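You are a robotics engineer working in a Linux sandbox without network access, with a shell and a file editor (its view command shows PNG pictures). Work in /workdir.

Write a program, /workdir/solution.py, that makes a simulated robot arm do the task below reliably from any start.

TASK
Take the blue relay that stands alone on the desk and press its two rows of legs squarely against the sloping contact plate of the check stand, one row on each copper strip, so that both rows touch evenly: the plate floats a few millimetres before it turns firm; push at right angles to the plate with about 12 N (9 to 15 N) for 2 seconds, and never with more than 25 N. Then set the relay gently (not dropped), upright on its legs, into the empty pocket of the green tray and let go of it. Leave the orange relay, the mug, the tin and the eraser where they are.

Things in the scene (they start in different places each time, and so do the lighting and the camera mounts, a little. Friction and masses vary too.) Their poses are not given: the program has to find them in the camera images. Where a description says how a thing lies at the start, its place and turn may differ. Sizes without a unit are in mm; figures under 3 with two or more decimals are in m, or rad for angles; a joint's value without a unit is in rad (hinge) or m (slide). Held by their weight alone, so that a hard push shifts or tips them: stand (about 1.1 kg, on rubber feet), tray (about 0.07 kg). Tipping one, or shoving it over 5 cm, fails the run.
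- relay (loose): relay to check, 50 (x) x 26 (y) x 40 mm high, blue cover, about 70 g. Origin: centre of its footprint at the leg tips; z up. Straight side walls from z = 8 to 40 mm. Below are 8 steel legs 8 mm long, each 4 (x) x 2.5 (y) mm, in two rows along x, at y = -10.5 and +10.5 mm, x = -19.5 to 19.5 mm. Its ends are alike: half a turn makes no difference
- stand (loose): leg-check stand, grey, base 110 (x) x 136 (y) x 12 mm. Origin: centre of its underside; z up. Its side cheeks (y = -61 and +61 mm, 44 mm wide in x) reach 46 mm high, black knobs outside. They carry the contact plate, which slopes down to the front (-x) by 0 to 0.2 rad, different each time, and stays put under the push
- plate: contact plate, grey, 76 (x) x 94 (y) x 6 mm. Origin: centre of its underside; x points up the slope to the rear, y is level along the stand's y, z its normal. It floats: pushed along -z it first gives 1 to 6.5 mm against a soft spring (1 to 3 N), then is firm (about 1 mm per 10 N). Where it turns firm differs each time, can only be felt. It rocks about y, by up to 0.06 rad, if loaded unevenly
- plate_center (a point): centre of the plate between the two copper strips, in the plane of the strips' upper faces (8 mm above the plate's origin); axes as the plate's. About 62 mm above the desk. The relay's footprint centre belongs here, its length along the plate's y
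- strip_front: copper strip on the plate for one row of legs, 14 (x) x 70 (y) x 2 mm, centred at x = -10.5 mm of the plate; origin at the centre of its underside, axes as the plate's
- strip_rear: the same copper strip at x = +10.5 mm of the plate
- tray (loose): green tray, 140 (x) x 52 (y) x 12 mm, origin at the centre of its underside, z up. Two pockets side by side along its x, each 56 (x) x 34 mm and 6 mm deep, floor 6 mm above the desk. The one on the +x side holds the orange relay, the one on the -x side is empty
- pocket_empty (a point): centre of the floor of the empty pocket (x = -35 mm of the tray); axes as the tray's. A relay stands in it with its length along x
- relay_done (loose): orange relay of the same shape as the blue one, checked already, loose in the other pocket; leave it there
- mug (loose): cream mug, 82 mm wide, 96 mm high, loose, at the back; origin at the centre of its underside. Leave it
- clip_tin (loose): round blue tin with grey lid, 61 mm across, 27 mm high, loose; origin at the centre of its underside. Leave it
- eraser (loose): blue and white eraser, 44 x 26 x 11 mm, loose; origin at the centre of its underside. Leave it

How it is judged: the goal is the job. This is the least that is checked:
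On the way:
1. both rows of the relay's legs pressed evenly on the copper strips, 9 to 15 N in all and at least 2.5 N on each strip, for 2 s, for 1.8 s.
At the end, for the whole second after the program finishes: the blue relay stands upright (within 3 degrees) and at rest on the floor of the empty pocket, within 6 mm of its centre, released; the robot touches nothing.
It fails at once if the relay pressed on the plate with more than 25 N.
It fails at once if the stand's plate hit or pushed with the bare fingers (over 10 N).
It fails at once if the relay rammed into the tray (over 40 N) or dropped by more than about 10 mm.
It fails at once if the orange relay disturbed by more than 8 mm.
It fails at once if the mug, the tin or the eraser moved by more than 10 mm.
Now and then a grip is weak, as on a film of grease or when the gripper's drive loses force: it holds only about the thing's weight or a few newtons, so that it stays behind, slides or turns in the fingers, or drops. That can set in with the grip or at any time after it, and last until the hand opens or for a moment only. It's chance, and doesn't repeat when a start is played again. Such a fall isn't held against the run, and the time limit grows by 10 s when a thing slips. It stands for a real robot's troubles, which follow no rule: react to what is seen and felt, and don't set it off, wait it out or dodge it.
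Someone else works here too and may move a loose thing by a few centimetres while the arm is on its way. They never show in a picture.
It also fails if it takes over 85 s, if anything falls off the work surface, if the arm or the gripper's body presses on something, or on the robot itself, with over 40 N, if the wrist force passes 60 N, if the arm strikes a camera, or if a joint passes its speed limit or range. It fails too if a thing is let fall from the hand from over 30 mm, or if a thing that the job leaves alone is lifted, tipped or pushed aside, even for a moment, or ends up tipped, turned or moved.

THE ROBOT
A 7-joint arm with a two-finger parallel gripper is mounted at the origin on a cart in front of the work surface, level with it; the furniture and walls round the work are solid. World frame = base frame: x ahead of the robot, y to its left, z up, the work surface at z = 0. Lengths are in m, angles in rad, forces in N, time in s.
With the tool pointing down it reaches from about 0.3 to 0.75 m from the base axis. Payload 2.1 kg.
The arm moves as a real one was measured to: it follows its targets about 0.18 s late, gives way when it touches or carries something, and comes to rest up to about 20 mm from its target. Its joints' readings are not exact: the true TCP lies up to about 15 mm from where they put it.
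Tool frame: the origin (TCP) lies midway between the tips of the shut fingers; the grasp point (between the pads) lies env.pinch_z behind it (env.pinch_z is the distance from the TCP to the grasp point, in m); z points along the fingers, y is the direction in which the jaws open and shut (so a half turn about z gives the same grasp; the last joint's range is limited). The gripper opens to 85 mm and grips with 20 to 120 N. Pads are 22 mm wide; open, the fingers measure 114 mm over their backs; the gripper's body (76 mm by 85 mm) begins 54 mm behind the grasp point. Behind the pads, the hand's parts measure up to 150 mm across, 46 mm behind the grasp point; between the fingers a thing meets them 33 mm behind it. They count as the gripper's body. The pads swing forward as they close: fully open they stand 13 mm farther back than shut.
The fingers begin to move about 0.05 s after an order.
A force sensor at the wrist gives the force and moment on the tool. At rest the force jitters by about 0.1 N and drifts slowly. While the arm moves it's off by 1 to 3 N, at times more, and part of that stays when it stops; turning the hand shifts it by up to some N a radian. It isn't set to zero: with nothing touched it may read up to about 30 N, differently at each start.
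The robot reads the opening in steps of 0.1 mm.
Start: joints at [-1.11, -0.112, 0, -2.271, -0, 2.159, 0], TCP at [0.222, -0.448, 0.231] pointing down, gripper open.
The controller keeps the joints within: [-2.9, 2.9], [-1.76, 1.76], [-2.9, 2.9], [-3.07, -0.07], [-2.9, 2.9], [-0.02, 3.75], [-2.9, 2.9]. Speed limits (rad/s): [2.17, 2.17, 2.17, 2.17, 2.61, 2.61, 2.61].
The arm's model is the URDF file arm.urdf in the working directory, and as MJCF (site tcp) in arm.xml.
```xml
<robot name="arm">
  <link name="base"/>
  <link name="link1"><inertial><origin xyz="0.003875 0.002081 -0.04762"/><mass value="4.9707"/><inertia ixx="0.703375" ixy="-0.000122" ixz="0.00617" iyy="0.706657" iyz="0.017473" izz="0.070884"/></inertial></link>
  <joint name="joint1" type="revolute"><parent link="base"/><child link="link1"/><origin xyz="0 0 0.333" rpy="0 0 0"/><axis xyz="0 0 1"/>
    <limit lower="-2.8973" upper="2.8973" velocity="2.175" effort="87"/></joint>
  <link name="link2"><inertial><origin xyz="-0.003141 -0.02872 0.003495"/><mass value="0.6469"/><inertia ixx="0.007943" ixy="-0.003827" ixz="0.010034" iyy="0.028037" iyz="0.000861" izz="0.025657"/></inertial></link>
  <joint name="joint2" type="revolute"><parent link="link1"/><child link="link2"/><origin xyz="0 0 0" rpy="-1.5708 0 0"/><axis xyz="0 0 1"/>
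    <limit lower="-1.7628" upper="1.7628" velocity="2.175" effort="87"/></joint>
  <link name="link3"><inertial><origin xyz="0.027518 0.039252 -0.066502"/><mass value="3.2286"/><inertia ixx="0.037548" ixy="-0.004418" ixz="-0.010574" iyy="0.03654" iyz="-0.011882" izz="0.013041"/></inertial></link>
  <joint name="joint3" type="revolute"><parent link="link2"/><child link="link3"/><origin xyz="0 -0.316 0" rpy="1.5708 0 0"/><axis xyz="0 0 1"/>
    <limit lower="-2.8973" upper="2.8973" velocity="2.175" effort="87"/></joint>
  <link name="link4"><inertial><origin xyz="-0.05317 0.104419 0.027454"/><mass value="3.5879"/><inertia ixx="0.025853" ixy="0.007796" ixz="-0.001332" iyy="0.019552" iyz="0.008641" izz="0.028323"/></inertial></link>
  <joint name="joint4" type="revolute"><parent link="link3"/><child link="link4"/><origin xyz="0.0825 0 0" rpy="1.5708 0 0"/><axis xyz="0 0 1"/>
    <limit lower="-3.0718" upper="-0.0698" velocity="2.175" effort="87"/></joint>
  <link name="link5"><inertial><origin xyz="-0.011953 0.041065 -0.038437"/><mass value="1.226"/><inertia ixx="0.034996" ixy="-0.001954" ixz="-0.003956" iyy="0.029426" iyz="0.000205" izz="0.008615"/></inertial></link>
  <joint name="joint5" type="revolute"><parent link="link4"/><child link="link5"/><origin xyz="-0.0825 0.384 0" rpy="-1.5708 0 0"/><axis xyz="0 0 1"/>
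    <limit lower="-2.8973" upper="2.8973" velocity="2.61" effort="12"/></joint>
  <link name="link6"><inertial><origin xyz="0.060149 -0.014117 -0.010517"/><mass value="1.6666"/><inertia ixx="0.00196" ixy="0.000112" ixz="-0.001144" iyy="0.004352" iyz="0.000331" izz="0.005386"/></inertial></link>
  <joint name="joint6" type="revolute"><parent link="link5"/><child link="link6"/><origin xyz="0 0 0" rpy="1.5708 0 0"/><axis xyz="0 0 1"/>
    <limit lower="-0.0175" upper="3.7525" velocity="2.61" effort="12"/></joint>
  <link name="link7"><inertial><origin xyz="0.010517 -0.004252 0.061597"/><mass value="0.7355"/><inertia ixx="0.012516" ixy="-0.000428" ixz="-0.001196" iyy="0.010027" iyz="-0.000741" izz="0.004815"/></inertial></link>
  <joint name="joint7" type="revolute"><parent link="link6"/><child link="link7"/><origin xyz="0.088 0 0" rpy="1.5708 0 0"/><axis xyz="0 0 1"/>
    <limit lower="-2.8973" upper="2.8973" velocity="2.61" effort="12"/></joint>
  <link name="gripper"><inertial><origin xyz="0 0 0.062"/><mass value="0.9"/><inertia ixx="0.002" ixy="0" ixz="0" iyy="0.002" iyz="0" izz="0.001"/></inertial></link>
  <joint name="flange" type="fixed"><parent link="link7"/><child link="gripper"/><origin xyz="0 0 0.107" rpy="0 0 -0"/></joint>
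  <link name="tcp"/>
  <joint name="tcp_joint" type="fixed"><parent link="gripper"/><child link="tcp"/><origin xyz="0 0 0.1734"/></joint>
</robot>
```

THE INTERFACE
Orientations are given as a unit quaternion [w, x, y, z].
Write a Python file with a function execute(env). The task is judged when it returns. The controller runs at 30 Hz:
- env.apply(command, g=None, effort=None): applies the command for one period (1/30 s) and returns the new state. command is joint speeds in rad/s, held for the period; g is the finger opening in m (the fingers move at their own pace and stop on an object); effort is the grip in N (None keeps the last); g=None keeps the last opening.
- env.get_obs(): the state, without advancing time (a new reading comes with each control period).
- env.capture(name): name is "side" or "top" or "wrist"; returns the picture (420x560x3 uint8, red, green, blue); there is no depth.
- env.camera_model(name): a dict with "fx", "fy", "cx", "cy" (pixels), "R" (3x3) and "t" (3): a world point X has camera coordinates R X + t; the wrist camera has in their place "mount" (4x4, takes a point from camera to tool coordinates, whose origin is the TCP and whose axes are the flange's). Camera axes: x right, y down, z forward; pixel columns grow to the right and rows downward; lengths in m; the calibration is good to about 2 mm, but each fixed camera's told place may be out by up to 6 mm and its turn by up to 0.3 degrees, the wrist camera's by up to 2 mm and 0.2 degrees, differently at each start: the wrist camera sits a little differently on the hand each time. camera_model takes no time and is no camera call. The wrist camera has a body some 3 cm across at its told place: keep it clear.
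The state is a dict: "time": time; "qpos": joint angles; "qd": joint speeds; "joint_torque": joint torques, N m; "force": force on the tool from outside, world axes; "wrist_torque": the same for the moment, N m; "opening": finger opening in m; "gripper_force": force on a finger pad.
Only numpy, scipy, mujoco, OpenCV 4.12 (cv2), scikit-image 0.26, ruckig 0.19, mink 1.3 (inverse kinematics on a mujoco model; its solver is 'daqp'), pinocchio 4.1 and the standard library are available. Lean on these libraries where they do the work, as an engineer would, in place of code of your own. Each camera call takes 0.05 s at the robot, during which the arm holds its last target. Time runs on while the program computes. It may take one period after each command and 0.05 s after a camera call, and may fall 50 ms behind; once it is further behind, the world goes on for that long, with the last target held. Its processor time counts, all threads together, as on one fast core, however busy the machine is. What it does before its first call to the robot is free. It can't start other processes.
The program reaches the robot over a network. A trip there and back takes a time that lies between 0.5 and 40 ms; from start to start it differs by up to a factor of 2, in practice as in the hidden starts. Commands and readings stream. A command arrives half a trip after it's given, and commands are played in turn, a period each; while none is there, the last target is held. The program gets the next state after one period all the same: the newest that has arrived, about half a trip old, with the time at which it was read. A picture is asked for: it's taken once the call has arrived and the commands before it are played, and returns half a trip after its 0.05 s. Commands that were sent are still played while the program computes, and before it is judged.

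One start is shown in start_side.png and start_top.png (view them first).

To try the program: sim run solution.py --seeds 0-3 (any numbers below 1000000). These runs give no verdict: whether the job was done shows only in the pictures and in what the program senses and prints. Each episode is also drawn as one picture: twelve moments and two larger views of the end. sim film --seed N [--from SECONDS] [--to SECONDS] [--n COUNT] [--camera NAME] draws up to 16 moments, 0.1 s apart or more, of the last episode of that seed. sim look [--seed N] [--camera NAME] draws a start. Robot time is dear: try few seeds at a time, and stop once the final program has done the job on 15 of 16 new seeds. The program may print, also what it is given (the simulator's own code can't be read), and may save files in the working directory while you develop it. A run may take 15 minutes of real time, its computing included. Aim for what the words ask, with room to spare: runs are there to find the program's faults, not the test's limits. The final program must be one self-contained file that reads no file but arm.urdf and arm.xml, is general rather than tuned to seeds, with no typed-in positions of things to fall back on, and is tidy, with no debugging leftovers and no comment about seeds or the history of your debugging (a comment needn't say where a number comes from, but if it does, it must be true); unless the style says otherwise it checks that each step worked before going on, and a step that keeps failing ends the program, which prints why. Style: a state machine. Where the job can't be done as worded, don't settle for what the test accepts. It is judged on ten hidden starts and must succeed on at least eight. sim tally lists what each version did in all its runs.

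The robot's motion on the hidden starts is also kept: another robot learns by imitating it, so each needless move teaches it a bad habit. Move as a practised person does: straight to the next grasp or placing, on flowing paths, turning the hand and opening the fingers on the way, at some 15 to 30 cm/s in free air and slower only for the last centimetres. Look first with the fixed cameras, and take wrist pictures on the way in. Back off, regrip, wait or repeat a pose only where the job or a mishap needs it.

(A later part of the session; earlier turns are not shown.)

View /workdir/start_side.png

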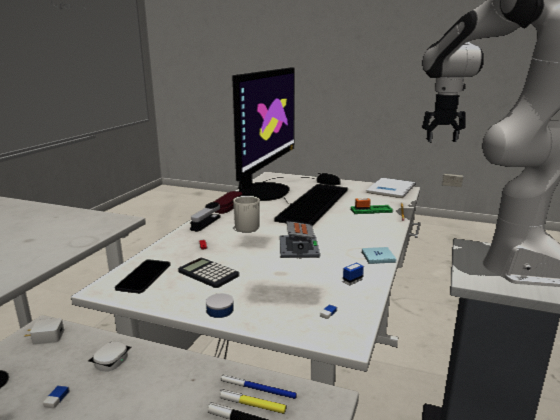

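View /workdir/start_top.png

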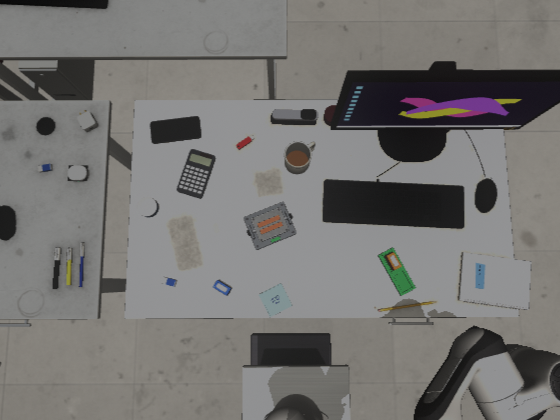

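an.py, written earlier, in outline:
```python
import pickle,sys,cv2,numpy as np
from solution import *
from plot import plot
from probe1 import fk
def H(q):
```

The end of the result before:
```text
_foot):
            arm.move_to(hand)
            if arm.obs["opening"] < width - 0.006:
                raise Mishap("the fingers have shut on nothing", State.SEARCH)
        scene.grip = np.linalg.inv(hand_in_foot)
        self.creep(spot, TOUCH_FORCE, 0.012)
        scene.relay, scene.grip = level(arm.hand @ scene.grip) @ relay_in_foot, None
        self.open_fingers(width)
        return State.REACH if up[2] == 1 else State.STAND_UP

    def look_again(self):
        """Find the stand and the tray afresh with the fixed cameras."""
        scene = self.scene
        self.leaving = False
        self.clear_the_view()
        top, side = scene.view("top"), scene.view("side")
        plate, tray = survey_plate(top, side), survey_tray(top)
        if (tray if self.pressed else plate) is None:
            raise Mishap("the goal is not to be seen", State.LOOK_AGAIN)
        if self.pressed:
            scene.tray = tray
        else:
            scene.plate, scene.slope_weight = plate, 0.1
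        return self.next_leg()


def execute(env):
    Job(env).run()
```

```bash
cd /workdir && ls -la d | head -40; for i in 55813 71251; do echo == $i; python3 an.py d/r_$i.pkl 0 99 | cut -c1-170; done; sim tally | tail -20
```

```text
total 656808
drwxr-xr-x 2 agent agent     4096 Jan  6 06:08 .
drwxr-xr-x 5 agent agent     4096 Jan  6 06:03 ..
-rw-r--r-- 1 agent agent  2118267 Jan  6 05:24 p0_1799213078751774591.pkl
-rw-r--r-- 1 agent agent  2118267 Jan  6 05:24 p0_1799213078780468989.pkl
-rw-r--r-- 1 agent agent  2118267 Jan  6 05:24 p0_1799213078875337063.pkl
-rw-r--r-- 1 agent agent  2118267 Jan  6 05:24 p0_1799213079318923887.pkl
-rw-r--r-- 1 agent agent  2118267 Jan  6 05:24 p0_1799213084374796445.pkl
-rw-r--r-- 1 agent agent  2118267 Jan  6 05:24 p0_1799213084451598001.pkl
-rw-r--r-- 1 agent agent  2118267 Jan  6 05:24 p0_1799213084487489019.pkl
-rw-r--r-- 1 agent agent  2118267 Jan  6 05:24 p0_1799213085120996581.pkl
-rw-r--r-- 1 agent agent 20093326 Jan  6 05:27 p1_4468.pkl
-rw-r--r-- 1 agent agent 24362842 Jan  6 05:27 p1_4785.pkl
-rw-r--r-- 1 agent agent 22219813 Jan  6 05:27 p1_5705.pkl
-rw-r--r-- 1 agent agent 52736548 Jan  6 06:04 r_36085.pkl
-rw-r--r-- 1 agent agent 23820045 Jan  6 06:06 r_39195.pkl
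-rw-r--r-- 1 agent agent 51543917 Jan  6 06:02 r_44542.pkl
-rw-r--r-- 1 agent agent 23824414 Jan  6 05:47 r_55793.pkl
-rw-r--r-- 1 agent agent 23203136 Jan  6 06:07 r_55813.pkl
-rw-r--r-- 1 agent agent 25964016 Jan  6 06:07 r_61916.pkl
-rw-r--r-- 1 agent agent 24624929 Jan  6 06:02 r_65506.pkl
-rw-r--r-- 1 agent agent 40531343 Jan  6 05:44 r_65681.pkl
-rw-r--r-- 1 agent agent 54638279 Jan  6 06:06 r_66803.pkl
-rw-r--r-- 1 agent agent 46408726 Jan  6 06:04 r_68119.pkl
-rw-r--r-- 1 agent agent 39127601 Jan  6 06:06 r_69693.pkl
-rw-r--r-- 1 agent agent 25234356 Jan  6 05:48 r_69946.pkl
-rw-r--r-- 1 agent agent 39971562 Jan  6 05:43 r_70435.pkl
-rw-r--r-- 1 agent agent 35427467 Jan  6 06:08 r_71251.pkl
-rw-r--r-- 1 agent agent 37668506 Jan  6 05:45 r_77463.pkl
-rw-r--r-- 1 agent agent 23118984 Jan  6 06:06 r_78602.pkl
-rw-r--r-- 1 agent agent 21036409 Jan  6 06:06 r_78912.pkl
== 55813
 2.91 z122 grip None [] 
 3.09 z116 grip None [] 
 3.28 z 98 grip None ['relay'] [377.8 337.4   2.    0.3   0.1 812.7]
 3.53 z 88 grip None ['relay'] [377.6 336.9   2.    0.4   0.1 788.2]
 3.79 z 85 grip None ['relay'] [377.1 336.9   0.5   0.5   0.2 784. ]
 4.04 z 57 grip None ['relay'] [376.5 336.5  -0.6   0.4   0.  784.2]
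 4.67 z 17 grip [ 0.3  0.  15.4 -0.2 14.6 -0.6] [] [376.5 336.5  -0.6   0.4   0.  784.2]
 4.92 z 20 grip [ 0.3  0.  15.4 -0.2 14.6 -0.6] [] [376.5 336.5  -0.6   0.4   0.  784.2]
 5.17 z 55 grip [ 0.3  0.  15.4 -0.2 14.6 -0.6] [] [376.5 336.5  -0.6   0.4   0.  784.2]
 5.42 z103 grip [ 0.3  0.  15.4 -0.2 14.6 -0.6] [] [376.5 336.5  -0.6   0.4   0.  784.2]
 5.68 z120 grip [ 0.3  0.  15.4 -0.2 14.6 -0.6] [] [376.5 336.5  -0.6   0.4   0.  784.2]
 5.93 z119 grip [ 0.3  0.  15.4 -0.2 14.6 -0.6] [] [376.5 336.5  -0.6   0.4   0.  784.2]
 6.16 z119 grip [ 0.3  0.  15.4 -0.2 14.6 -0.6] [] [376.5 336.5  -0.6   0.4   0.  784.2]
 6.34 z120 grip [ 0.3  0.  15.4 -0.2 14.6 -0.6] ['plate'] [ 535.9   26.    66.1  -10.5  -14.3 -850.8]
 6.60 z116 grip [ 0.3  0.  15.4 -0.2 14.6 -0.6] ['plate'] [ 537.9   28.8   61.4  -34.2  -35.2 -851.8]
 6.85 z107 grip [ 0.3  0.  15.4 -0.2 14.6 -0.6] ['plate'] [ 537.    28.6   63.6  -35.1  -35.9 -844.5]
 7.11 z105 grip [ 0.3  0.  15.4 -0.2 14.6 -0.6] ['plate'] [ 535.6   29.4   64.8  -36.6  -37.3 -847.6]
10.93 z 77 grip [ 0.3  0.  15.4 -0.2 14.6 -0.6] [] [ 535.6   29.4   64.8  -36.6  -37.3 -847.6]
11.12 z 77 grip [ 0.2 -0.  15.4 -0.4 10.8 -0.9] [] [ 535.6   29.4   64.8  -36.6  -37.3 -847.6]
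11.37 z 81 grip [ 0.2 -0.  15.4 -0.4 10.8 -0.9] [] [ 535.6   29.4   64.8  -36.6  -37.3 -847.6]
11.62 z106 grip [ 0.2 -0.  15.4 -0.4 10.8 -0.9] [] [ 535.6   29.4   64.8  -36.6  -37.3 -847.6]
11.88 z119 grip [ 0.2 -0.  15.4 -0.4 10.8 -0.9] [] [ 535.6   29.4   64.8  -36.6  -37.3 -847.6]
12.13 z119 grip [ 0.2 -0.  15.4 -0.4 10.8 -0.9] [] [ 535.6   29.4   64.8  -36.6  -37.3 -847.6]
12.38 z117 grip [ 0.2 -0.  15.4 -0.4 10.8 -0.9] [] [ 535.6   29.4   64.8  -36.6  -37.3 -847.6]
12.57 z105 grip [ 0.2 -0.  15.4 -0.4 10.8 -0.9] ['tray'] [ 430.  -246.5   -9.2   -0.     0.3  121.8]
12.82 z 79 grip [ 0.2 -0.  15.4 -0.4 10.8 -0.9] ['tray'] [ 431.3 -245.1   -5.4   -0.     0.5  123.1]
13.07 z 48 grip [ 0.2 -0.  15.4 -0.4 10.8 -0.9] ['tray'] [ 431.1 -244.    -2.2   -0.2    0.4  122.7]
13.73 z 23 grip [ 0.2 -0.  15.4 -0.4 10.8 -0.9] [] [ 535.6   29.4   64.8  -36.6  -37.3 -847.6]
13.82 z 23 grip [ 0.2 -0.  15.4 -0.4 10.8 -0.9] ['tray'] [ 430.4 -243.1    0.6   -0.2    0.3  126.1]
15.34 z 71 grip None ['relay'] [ 395.1 -248.1   10.4    0.6    2.2  126. ]
== 71251
 1.21 z124 grip None ['relay'] [ 411.2 -352.     4.     0.1   -0.1 1328.9]
 1.46 z123 grip None ['relay'] [ 414.5 -352.4    1.9    0.1   -0.1 1317.9]
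 1.71 z122 grip None ['relay'] [ 416.6 -350.1    0.1   -0.    -0.1 1324. ]
 1.97 z118 grip None ['relay'] [ 415.9 -350.     0.3   -0.    -0.2 1304.5]
 2.22 z 93 grip None ['relay'] [ 415.8 -348.6   -1.2   -0.1   -0.2 1298.5]
 2.47 z 71 grip None ['relay'] [ 414.8 -349.4    1.5   -0.3   -0.5 1289.1]
 2.73 z 46 grip None ['relay'] [ 413.9 -349.7    3.    -0.5   -0.8 1291.8]
 3.27 z 20 grip [ -0.1   2.2  15.9  -0.2 -18.7   1.7] [] [ 413.9 -349.7    3.    -0.5   -0.8 1291.8]
 3.52 z 23 grip [ -0.1   2.2  15.9  -0.2 -18.7   1.7] [] [ 413.9 -349.7    3.    -0.5   -0.8 1291.8]
 3.78 z 59 grip [ -0.1   2.2  15.9  -0.2 -18.7   1.7] [] [ 413.9 -349.7    3.    -0.5   -0.8 1291.8]
 4.03 z107 grip [ -0.1   2.2  15.9  -0.2 -18.7   1.7] [] [ 413.9 -349.7    3.    -0.5   -0.8 1291.8]
 4.28 z121 grip [ -0.1   2.2  15.9  -0.2 -18.7   1.7] [] [ 413.9 -349.7    3.    -0.5   -0.8 1291.8]
 4.54 z120 grip [ -0.1   2.2  15.9  -0.2 -18.7   1.7] [] [ 413.9 -349.7    3.    -0.5   -0.8 1291.8]
 4.79 z121 grip [ -0.1   2.2  15.9  -0.2 -18.7   1.7] [] [ 413.9 -349.7    3.    -0.5   -0.8 1291.8]
 5.04 z121 grip [ -0.1   2.2  15.9  -0.2 -18.7   1.7] [] [ 413.9 -349.7    3.    -0.5   -0.8 1291.8]
 5.30 z120 grip [ -0.1   2.2  15.9  -0.2 -18.7   1.7] [] [ 413.9 -349.7    3.    -0.5   -0.8 1291.8]
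 5.55 z120 grip [ -0.1   2.2  15.9  -0.2 -18.7   1.7] [] [ 413.9 -349.7    3.    -0.5   -0.8 1291.8]
 5.73 z121 grip [ -0.1   2.2  15.9  -0.2 -18.7   1.7] [] [ 413.9 -349.7    3.    -0.5   -0.8 1291.8]
 5.92 z119 grip [ -0.1   2.2  15.9  -0.2 -18.7   1.7] [] [ 413.9 -349.7    3.    -0.5   -0.8 1291.8]
 6.11 z109 grip [ -0.1   2.2  15.9  -0.2 -18.7   1.7] ['plate'] [ 710.3  115.9   68.4  -75.3 -127.9 -563.8]
 6.36 z107 grip [ -0.1   2.2  15.9  -0.2 -18.7   1.7] ['plate'] [ 709.6  115.8   69.4  -75.  -127.5 -564.6]
 6.61 z104 grip [ -0.1   2.2  15.9  -0.2 -18.7   1.7] ['plate'] [ 709.2  115.1   68.9  -74.1 -126.  -563.4]
10.37 z 77 grip [ -0.1   2.2  15.9  -0.2 -18.7   1.7] [] [ 709.2  115.1   68.9  -74.1 -126.  -563.4]
10.55 z 77 grip [ -0.2   2.2  16.   -0.4 -19.1   3.3] [] [ 709.2  115.1   68.9  -74.1 -126.  -563.4]
10.80 z 82 grip [ -0.2   2.2  16.   -0.4 -19.1   3.3] [] [ 709.2  115.1   68.9  -74.1 -126.  -563.4]
11.06 z107 grip [ -0.2   2.2  16.   -0.4 -19.1   3.3] [] [ 709.2  115.1   68.9  -74.1 -126.  -563.4]
11.31 z119 grip [ -0.2   2.2  16.   -0.4 -19.1   3.3] [] [ 709.2  115.1   68.9  -74.1 -126.  -563.4]
11.56 z120 grip [ -0.2   2.2  16.   -0.4 -19.1   3.3] [] [ 709.2  115.1   68.9  -74.1 -126.  -563.4]
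11.82 z120 grip [ -0.2   2.2  16.   -0.4 -19.1   3.3] [] [ 709.2  115.1   68.9  -74.1 -126.  -563.4]
12.00 z114 grip [ -0.2   2.2  16.   -0.4 -19.1   3.3] [] [ 709.2  115.1   68.9  -74.1 -126.  -563.4]
12.18 z 97 grip [ -0.2   2.2  16.   -0.4 -19.1   3.3] ['tray'] [447.9 318.8 -16.9   0.2  -0.4 546.3]
12.44 z 77 grip [ -0.2   2.2  16.   -0.4 -19.1   3.3] ['tray'] [450.1 314.   -9.1   0.4  -0.5 550.7]
12.69 z 52 grip [ -0.2   2.2  16.   -0.4 -19.1   3.3] ['tray'] [449.2 309.5  -0.2   0.3  -0.7 545.7]
13.44 z 50 grip [ -0.2   2.2  16.   -0.4 -19.1   3.3] ['tray'] [449.3 309.    3.3   0.2  -0.8 548.6]
13.70 z 51 grip [ -0.2   2.2  16.   -0.4 -19.1   3.3] ['tray'] [449.3 308.9   1.8   0.2  -1.  547.9]
15.08 z 73 grip None [] [449.3 308.9   1.8   0.2  -1.  547.9]
15.17 z 84 grip None ['relay'] [420.2 291.   12.3   0.4  -1.7 548.3]
15.43 z 93 grip None ['relay'] [420.7 290.9   9.3   0.2  -1.9 546. ]
15.68 z 66 grip None ['relay'] [420.2 290.7   9.5   0.1  -2.1 550.1]
16.29 z 27 grip [ 0.9  2.3 17.2 -0.1 17.2 -1.1] ['tray'] [449.  308.9   2.6   0.2  -1.1 548. ]
17.65 z 17 grip None [] [449.  308.9   2.6   0.2  -1.1 548. ]
18.43 z 66 grip None [] [449.  308.9   2.6   0.2  -1.1 548. ]
18.52 z 77 grip None ['relay'] [420.4 291.4  12.2   7.1 -13.  549.4]
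18.77 z 86 grip None ['relay'] [421.  291.6   9.1   7.  -13.  549.3]
19.02 z 59 grip None ['relay'] [419.8 291.   10.2   7.1 -13.1 553.4]
19.57 z 27 grip [ 0.9  2.3 17.5 -0.1  2.8  2.6] ['tray'] [448.8 309.1   2.8   0.   -1.4 552.9]
21.13 z 75 grip None ['relay'] [419.4 291.5  12.4   1.1  -2.3 541.6]
versions 1-1: 8 runs
version 2, probe1.py: 3 runs, on seeds 0-2; peak wrist force 2 N, highest fall 0 mm, largest shift of a thing to be left alone 0 mm
version 3, dev.py: 2 runs, on seeds 0-1; peak wrist force 11 N, highest fall 0 mm, largest shift of a thing to be left alone 0 mm
version 4, dev1.py: 2 runs, on seeds 0-1; peak wrist force 12 N, highest fall 0 mm, largest shift of a thing to be left alone 0 mm
version 5, dev1.py: 2 runs, on seeds 1-2; peak wrist force 12 N, highest fall 0 mm, largest shift of a thing to be left alone 0 mm
version 6, dev.py: 8 runs, on seeds 3-10; peak wrist force 12 N, highest fall 0 mm, largest shift of a thing to be left alone 0 mm
version 7, dev1.py: 3 runs, on seeds 4,7-8; peak wrist force 15 N, highest fall 0 mm, largest shift of a thing to be left alone 0 mm
version 8, dev1.py: 4 runs, on seeds 3-6; peak wrist force 12 N, highest fall 62 mm, largest shift of a thing to be left alone 0 mm
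version 9, dev1.py: 6 runs, on seeds 3-8; peak wrist force 12 N, highest fall 82 mm, largest shift of a thing to be left alone 14 mm
version 10, dev1.py: 6 runs, on seeds 3-8; peak wrist force 12 N, highest fall 84 mm, largest shift of a thing to be left alone 2 mm
version 11, dev1.py: 4 runs, on seeds 3-6; peak wrist force 12 N, highest fall 84 mm, largest shift of a thing to be left alone 0 mm
version 12, dev1.py: 2 runs, on seeds 3-4; peak wrist force 12 N, highest fall 82 mm, largest shift of a thing to be left alone 0 mm
version 13, dev.py: 6 runs, on seeds 11-16; peak wrist force 14 N, highest fall 0 mm, largest shift of a thing to be left alone 0 mm
The program as it stands hasn't run.
```

```bash
cd /workdir && cat > t20.py <<'E'
from an import *
import glob
for f in sorted(glob.glob('d/r_*.pkl')):
    D=pickle.load(open(f,'rb'));L=D['LOG']
    try:
        i=next(k for k,l in enumerate(L) if l.get('grip') is not None)
        js=[k for k in range(1,len(L)) if L[k-1].get('grip') is not None and L[k].get('grip') is None]
        j=js[-1]-1;l=L[j]
        tip=H(l['qpos'])@l['grip']
        br=View([m for m in D['IM'] if m[0]=='wrist'][-1][1],D['cams']['wrist'],np.eye(4)).brightness
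        print(f,'bright %3d'%br,'relay',L[i-1]['relay'][:3,3]*1e3,'plate',l['plate'][:3,3]*1e3-[0,0,62],'tray',l['tray'][:3,3]*1e3,'felt %.1f'%(tip[2,3]*1e3-6),'final relay %.1f'%(L[-1]['relay'][2,3]*1e3-6))
    except Exception as e: print(f,repr(e))
E
python3 t20.py; python3 an.py d/r_71251.pkl 11.9 14 >/dev/null
```

View /workdir/pics/W.png

```text
d/r_36085.pkl bright 132 relay [ 434.3 -322.6    3.6] plate [671.6  45.    6.5] tray [534.7 213.3   2.6] felt 4.6 final relay 4.2
d/r_39195.pkl bright 132 relay [ 379.4 -265.1    3.1] plate [639.9 120.    6. ] tray [538.5 347.3   4. ] felt 4.9 final relay 5.0
d/r_44542.pkl bright 133 relay [ 517.9 -213.2    3.4] plate [600.1  47.    5.3] tray [547.2 238.4   2.8] felt 3.9 final relay 4.2
d/r_55793.pkl bright 113 relay [ 381.5 -308.8    1.7] plate [675.1 127.5   4.8] tray [451.6 191.6   0.2] felt 1.1 final relay 1.5
d/r_55813.pkl bright 160 relay [376.5 336.5  -0.6] plate [535.6  29.4   2.8] tray [ 430.4 -243.1    0.6] felt 2.0 final relay 4.4
d/r_61916.pkl bright 152 relay [ 533.4 -369.7    5.2] plate [666.5  70.8   7.1] tray [523.9 345.5   3.9] felt 4.6 final relay 4.6
d/r_65506.pkl bright 145 relay [ 455.5 -208.3    2.4] plate [483.7 224.9   4.4] tray [448.1 383.3   2.6] felt 3.4 final relay 4.0
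d/r_65681.pkl bright 164 relay [585.5 179.5   3.9] plate [666.   24.5   5.1] tray [ 468.  -329.8    2. ] felt 3.3 final relay 3.4
d/r_66803.pkl bright 185 relay [ 397.5 -206.3    3.1] plate [621.4 126.4   6.1] tray [393.1 372.7   3.4] felt 3.7 final relay 3.8
d/r_68119.pkl bright 178 relay [552.  222.3   1.9] plate [676.5  84.2   4.6] tray [ 455.9 -294.5    0.6] felt 2.0 final relay 1.7
d/r_69693.pkl bright 181 relay [596.2 285.    1.5] plate [645.4 150.8   4. ] tray [ 433.1 -310.8    0. ] felt 100.1 final relay 60.0
d/r_69946.pkl bright 161 relay [ 369.4 -318.2    2. ] plate [556.   75.2   4.5] tray [497.1 323.8   2.9] felt 3.6 final relay 3.7
d/r_70435.pkl bright 113 relay [484.  345.2   3.5] plate [580.   72.1   4.7] tray [ 442.2 -327.     2.7] felt 4.6 final relay 5.7
d/r_71251.pkl bright 139 relay [ 413.9 -349.7    3. ] plate [709.2 115.1   6.9] tray [448.8 309.1   2.8] felt 4.0 final relay 6.4
d/r_77463.pkl bright 167 relay [467.1 258.4   2.2] plate [636.7  44.1   4.5] tray [ 474.2 -215.1    0.5] felt 2.6 final relay 3.6
d/r_78602.pkl bright 106 relay [ 527.9 -329.2    3.8] plate [548.8 134.9   4.6] tray [431.  293.2   2.2] felt 2.9 final relay 2.9
d/r_78912.pkl bright 166 relay [495.2 245.6   3.9] plate [639.3 140.8   6.7] tray [ 478.9 -193.7    2.5] felt 3.6 final relay 3.3
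```

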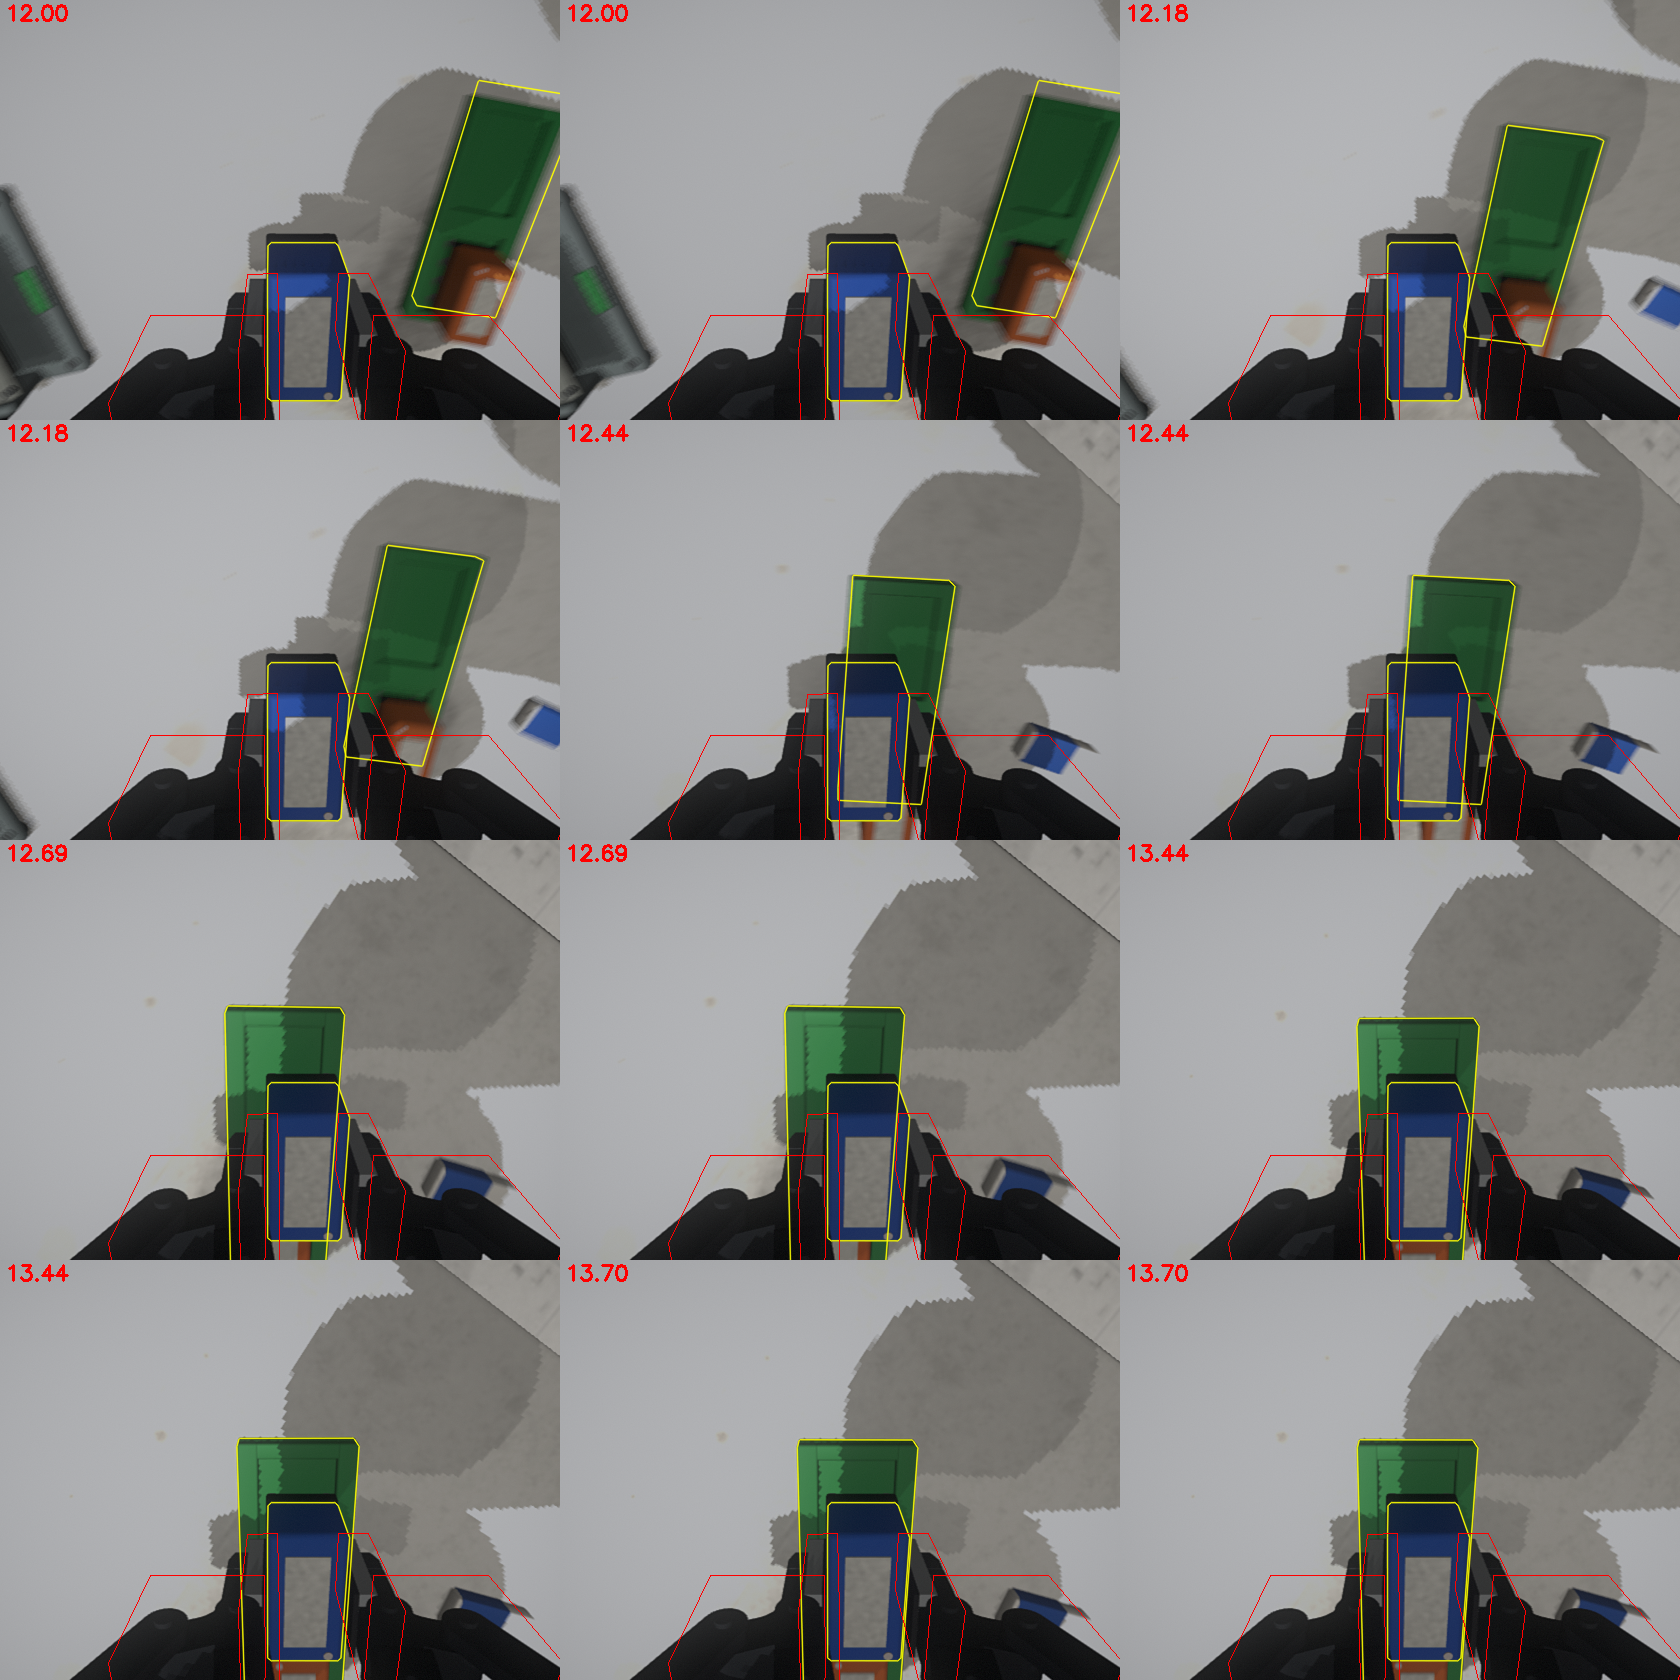

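```bash
cd /workdir && cat > t21.py <<'E'
from an import *
import glob, solution as S
def outline(self, blobs, look, covers, lo, hi):
    points=[np.empty((0,2))]; steps=np.arange(lo,hi+.1,.5,dtype=np.float32)
    for contour in (c for blob in blobs for c in (blob.contour,*blob.holes)):
        contour=contour.astype(np.float32); along=np.roll(contour,-3,0)-np.roll(contour,3,0)
        normal=np.c_[-along[:,1],along[:,0]]/(np.hypot(*along.T)[:,None]+1e-6)
        across=contour[:,None]+normal[:,None]*steps[:,None]
        profile=cv2.remap(self.rgb,across,None,cv2.INTER_LINEAR)@np.array(look.contrast)
        inner,outer=profile[:,:2].mean(1),profile[:,-2:].mean(1)
        share=np.clip((profile-outer[:,None])/np.maximum(inner-outer,1)[:,None],0,1)
        points.append((contour+normal*(.5*share.sum(1)+lo-.25)[:,None])[inner-outer>8])
    points=np.vstack(points);points=points[self.in_frame(points)]
    for c in covers: points=points[outside(self.project(c),points)>hi+1]
    return points
rows={'tray':[],'plate':[]}
for f in sorted(glob.glob('d/r_*.pkl')):
    if '69693' in f: continue
    D=pickle.load(open(f,'rb'));L=D['LOG']
    js=[k for k in range(1,len(L)) if L[k-1].get('grip') is not None and L[k].get('grip') is None]
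    l=L[js[-1]-1]; felt=(H(l['qpos'])@l['grip'])[2,3]-.006
    for n,im,a,b,k in D['IM']:
        if n!='wrist' or k>=len(L): continue
        s=L[k]
        if s['grip'] is None: continue
        for name,look in(('tray',TRAY),('plate',STRIPS)):
            if abs(s['seen'].get(name,-9)-b['time'])>.02: continue
            hand=H(a['qpos']+a['qd']*.004);v=View(im,D['cams'][n],hand)
            v2=View(im,D['cams'][n],H(a['qpos']+a['qd']*.014))
            T=l[name]; sp=np.linalg.norm(v2.project(T[None,:3,3])-v.project(T[None,:3,3]))*100
            cov=[transform(hand,x) for x in finger_boxes(a['opening'])+[transform(s['grip'],RELAY_BODY)]]
            if name=='tray':
                B=[x for x in v.blobs(TRAY,.015) if distance(x.pose,T)<.12 and x.width>.035]; cov.append(transform(T,ORANGE_IN_TRAY)); z0=felt; spr=[.01,.01,.02,.002,.002,.1]
            else:
                B=[x for x in v.blobs(STRIPS,T[2,3]) if distance(x.pose,T)<.085 and x.width<.021]; z0=T[2,3]; spr=[.01,.01,.02,.004,.1,.1]
            r=[int(f[4:9]),sp,hand[2,3]*1e3]
            for lo,hi in((-2,3),(-2,6),(-3,9)):
                P=outline(v,B,look,cov,lo,hi)
                if len(P)<30: r+=[np.nan]*2; continue
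                F=v.fit(look.parts,P,s[name],spr,2.); F=v.fit(look.parts,P,F,spr)
                r+=[(F[2,3]-z0)*1e3, v.agreement(look,F,P,1.5)*100 if name=='tray' else turn_of(np.linalg.inv(T)@F)[1]*1e3]
            rows[name].append(r)
for k,r in rows.items():
    r=np.array(r);print(k);print(r[np.argsort(r[:,1])])
E
python3 t21.py
```

```text
tray
[[55813.      1.2    23.3    -1.4   100.     -1.4   100.     -1.3   100. ]
 [39195.      2.1    39.1    -0.9   100.     -1.    100.     -1.    100. ]
 [71251.      5.5    27.5    -1.3   100.     -1.3   100.     -1.3   100. ]
 [71251.      7.7    27.9    -1.1   100.     -1.2   100.     -1.3   100. ]
 [78602.     19.1    38.1    -0.7   100.     -0.7   100.     -0.7   100. ]
 [65506.     24.3    39.3    -0.8    99.     -0.8   100.     -0.8   100. ]
 [65506.     29.2    38.5    -0.9    99.4    -0.9   100.     -1.    100. ]
 [77463.     33.4    81.5    -1.8    94.9    -1.8    97.     -1.8    99.7]
 [69946.     34.8    37.4    -0.6   100.     -0.6   100.     -0.6   100. ]
 [65681.     36.8    37.5    -1.2    99.3    -1.2   100.     -1.1   100. ]
 [69946.     47.8    37.5    -0.7   100.     -0.7   100.     -0.6   100. ]
 [55793.     49.1    36.6    -0.8   100.     -0.9   100.     -0.8   100. ]
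 [78602.     50.5    39.2    -0.7   100.     -0.8   100.     -0.7   100. ]
 [66803.     60.5    38.8    -0.5   100.     -0.5   100.     -0.5   100. ]
 [71251.     74.1    51.2    -2.4   100.     -2.4   100.     -2.4   100. ]
 [71251.     79.2    50.7    -0.9   100.     -0.9   100.     -1.    100. ]
 [68119.     81.4    41.3    -1.7   100.     -1.7   100.     -1.7   100. ]
 [65681.     97.     52.5    -1.5    99.3    -1.5   100.     -1.5   100. ]
 [78912.    115.9    82.4    -1.    100.     -1.    100.     -0.9   100. ]
 [61916.    118.8    70.8    -1.2   100.     -1.2   100.     -1.2   100. ]
 [77463.    124.5    62.7    -2.6   100.     -2.6   100.     -2.6   100. ]
 [61916.    127.8    43.1    -0.3   100.     -0.3   100.     -0.3   100. ]
 [70435.    133.6    52.4    -2.3   100.     -2.3   100.     -2.1   100. ]
 [78912.    133.9    51.8    -1.5   100.     -1.5   100.     -1.5   100. ]
 [65506.    158.2    53.7    -1.7    99.7    -1.8   100.     -1.9   100. ]
 [39195.    159.4    51.7    -1.4   100.     -1.4   100.     -1.4   100. ]
 [36085.    162.4    56.9    -1.6   100.     -1.7   100.     -1.6   100. ]
 [71251.    173.1    52.6    -4.7    95.9    -4.3    97.1    -4.2    98. ]
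 [78602.    174.4    56.6    -0.9   100.     -1.    100.     -0.9   100. ]
 [61916.    175.8    80.6    -1.8   100.     -1.6   100.     -2.    100. ]
 [44542.    183.     62.     -1.5   100.     -1.6   100.     -1.5   100. ]
 [78912.    183.5    79.1    -1.5   100.     -1.5   100.     -1.3   100. ]
 [69946.    188.     55.6    -1.7   100.     -1.7   100.     -1.6   100. ]
 [55813.    207.9    49.     -3.8   100.     -2.9   100.     -2.9   100. ]
 [55793.    209.8    59.4    -1.4   100.     -1.5   100.     -1.4   100. ]
 [66803.    211.5    59.7     0.1   100.      0.    100.      0.1   100. ]
 [68119.    227.5    64.2    -1.8    98.7    -1.9    99.7    -1.9   100. ]
 [68119.    228.2    81.4    -1.2   100.     -1.2   100.     -1.1   100. ]
 [36085.    231.     80.2    -3.1   100.     -3.2   100.     -3.9    98.6]
 [71251.    239.1    77.6   -13.2    99.6    -9.2    99.6    -7.7    98.9]
 [69946.    257.     78.4    -2.7    98.4    -2.5   100.     -2.6   100. ]
 [39195.    284.     87.4    -2.1   100.     -2.1   100.     -3.    100. ]
 [61916.    297.5    96.7    -2.2   100.     -2.2   100.     -1.9   100. ]
 [44542.    299.5    92.7    -3.1   100.     -3.2   100.     -3.5   100. ]
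 [39195.    308.1   115.5    -4.1   100.     -4.3   100.     -4.4   100. ]
 [65506.    308.2    80.1    -3.6   100.     -3.6   100.     -3.7   100. ]
 [44542.    313.1   121.2    -2.7    98.4    -2.7    99.8    -2.9   100. ]
 [66803.    314.9    84.6    -2.4   100.     -2.5   100.     -3.4   100. ]
 [65681.    320.7    82.6    -1.7    92.     -1.7    93.9    -1.7    96. ]
 [78602.    328.7    83.1    -2.3   100.     -2.2   100.     -2.3   100. ]
 [55813.    341.9    79.6    -7.9   100.     -5.    100.     -5.    100. ]
 [65681.    342.2   110.6    -1.8   100.     -2.2   100.     -4.2   100. ]
 [36085.    342.9   105.2    -2.5   100.     -2.2   100.     -1.8    99.4]
 [77463.    343.5    85.4    -2.2   100.     -2.2   100.     -2.1   100. ]
 [70435.    344.     84.4    -2.2   100.     -2.3   100.     -2.1   100. ]
 [44542.    378.5   121.3    -2.7   100.     -2.5   100.     -2.2   100. ]
 [55793.    389.7    91.8    -2.8   100.     -2.8   100.     -3.2   100. ]
 [65506.    390.1   106.9    -4.    100.     -4.1   100.     -5.6   100. ]
 [71251.    397.6    97.1   -20.2   100.    -15.7   100.    -13.4   100. ]
 [68119.    401.2   103.     -2.6    98.4    -2.7    99.4    -2.7   100. ]
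 [78912.    409.9    96.7    -1.4    99.1    -1.5    99.6    -1.5   100. ]
 [55793.    420.4   118.7    -4.6   100.     -4.7   100.     -4.3   100. ]
 [66803.    437.5   112.6    -0.6   100.     -0.    100.     -0.    100. ]
 [55813.    444.1   105.9   -11.5    97.     -8.1    97.8    -8.3    99. ]
 [70435.    447.8   114.     -1.7    99.8    -1.8   100.     -1.6   100. ]
 [69946.    457.8   100.1    -5.2   100.     -4.3   100.     -5.3   100. ]
 [78602.    486.7   111.3    -1.5    97.1    -1.5    98.3    -2.4    99.6]]
plate
[[78602.      1.1    95.3 ...    -4.3    -0.1    -7.3]
 [68119.      2.6   106.4 ...     0.6    -0.5     2.9]
 [70435.      8.5   110.2 ...    -3.4     0.8    -9.3]
 ...
 [70435.    571.2   121.5 ...     4.4     1.3     5.6]
 [77463.    617.    121.5 ...   -15.5     1.2   -12.7]
 [65506.    625.4   122.8 ...     5.5     0.8     3.3]]
```

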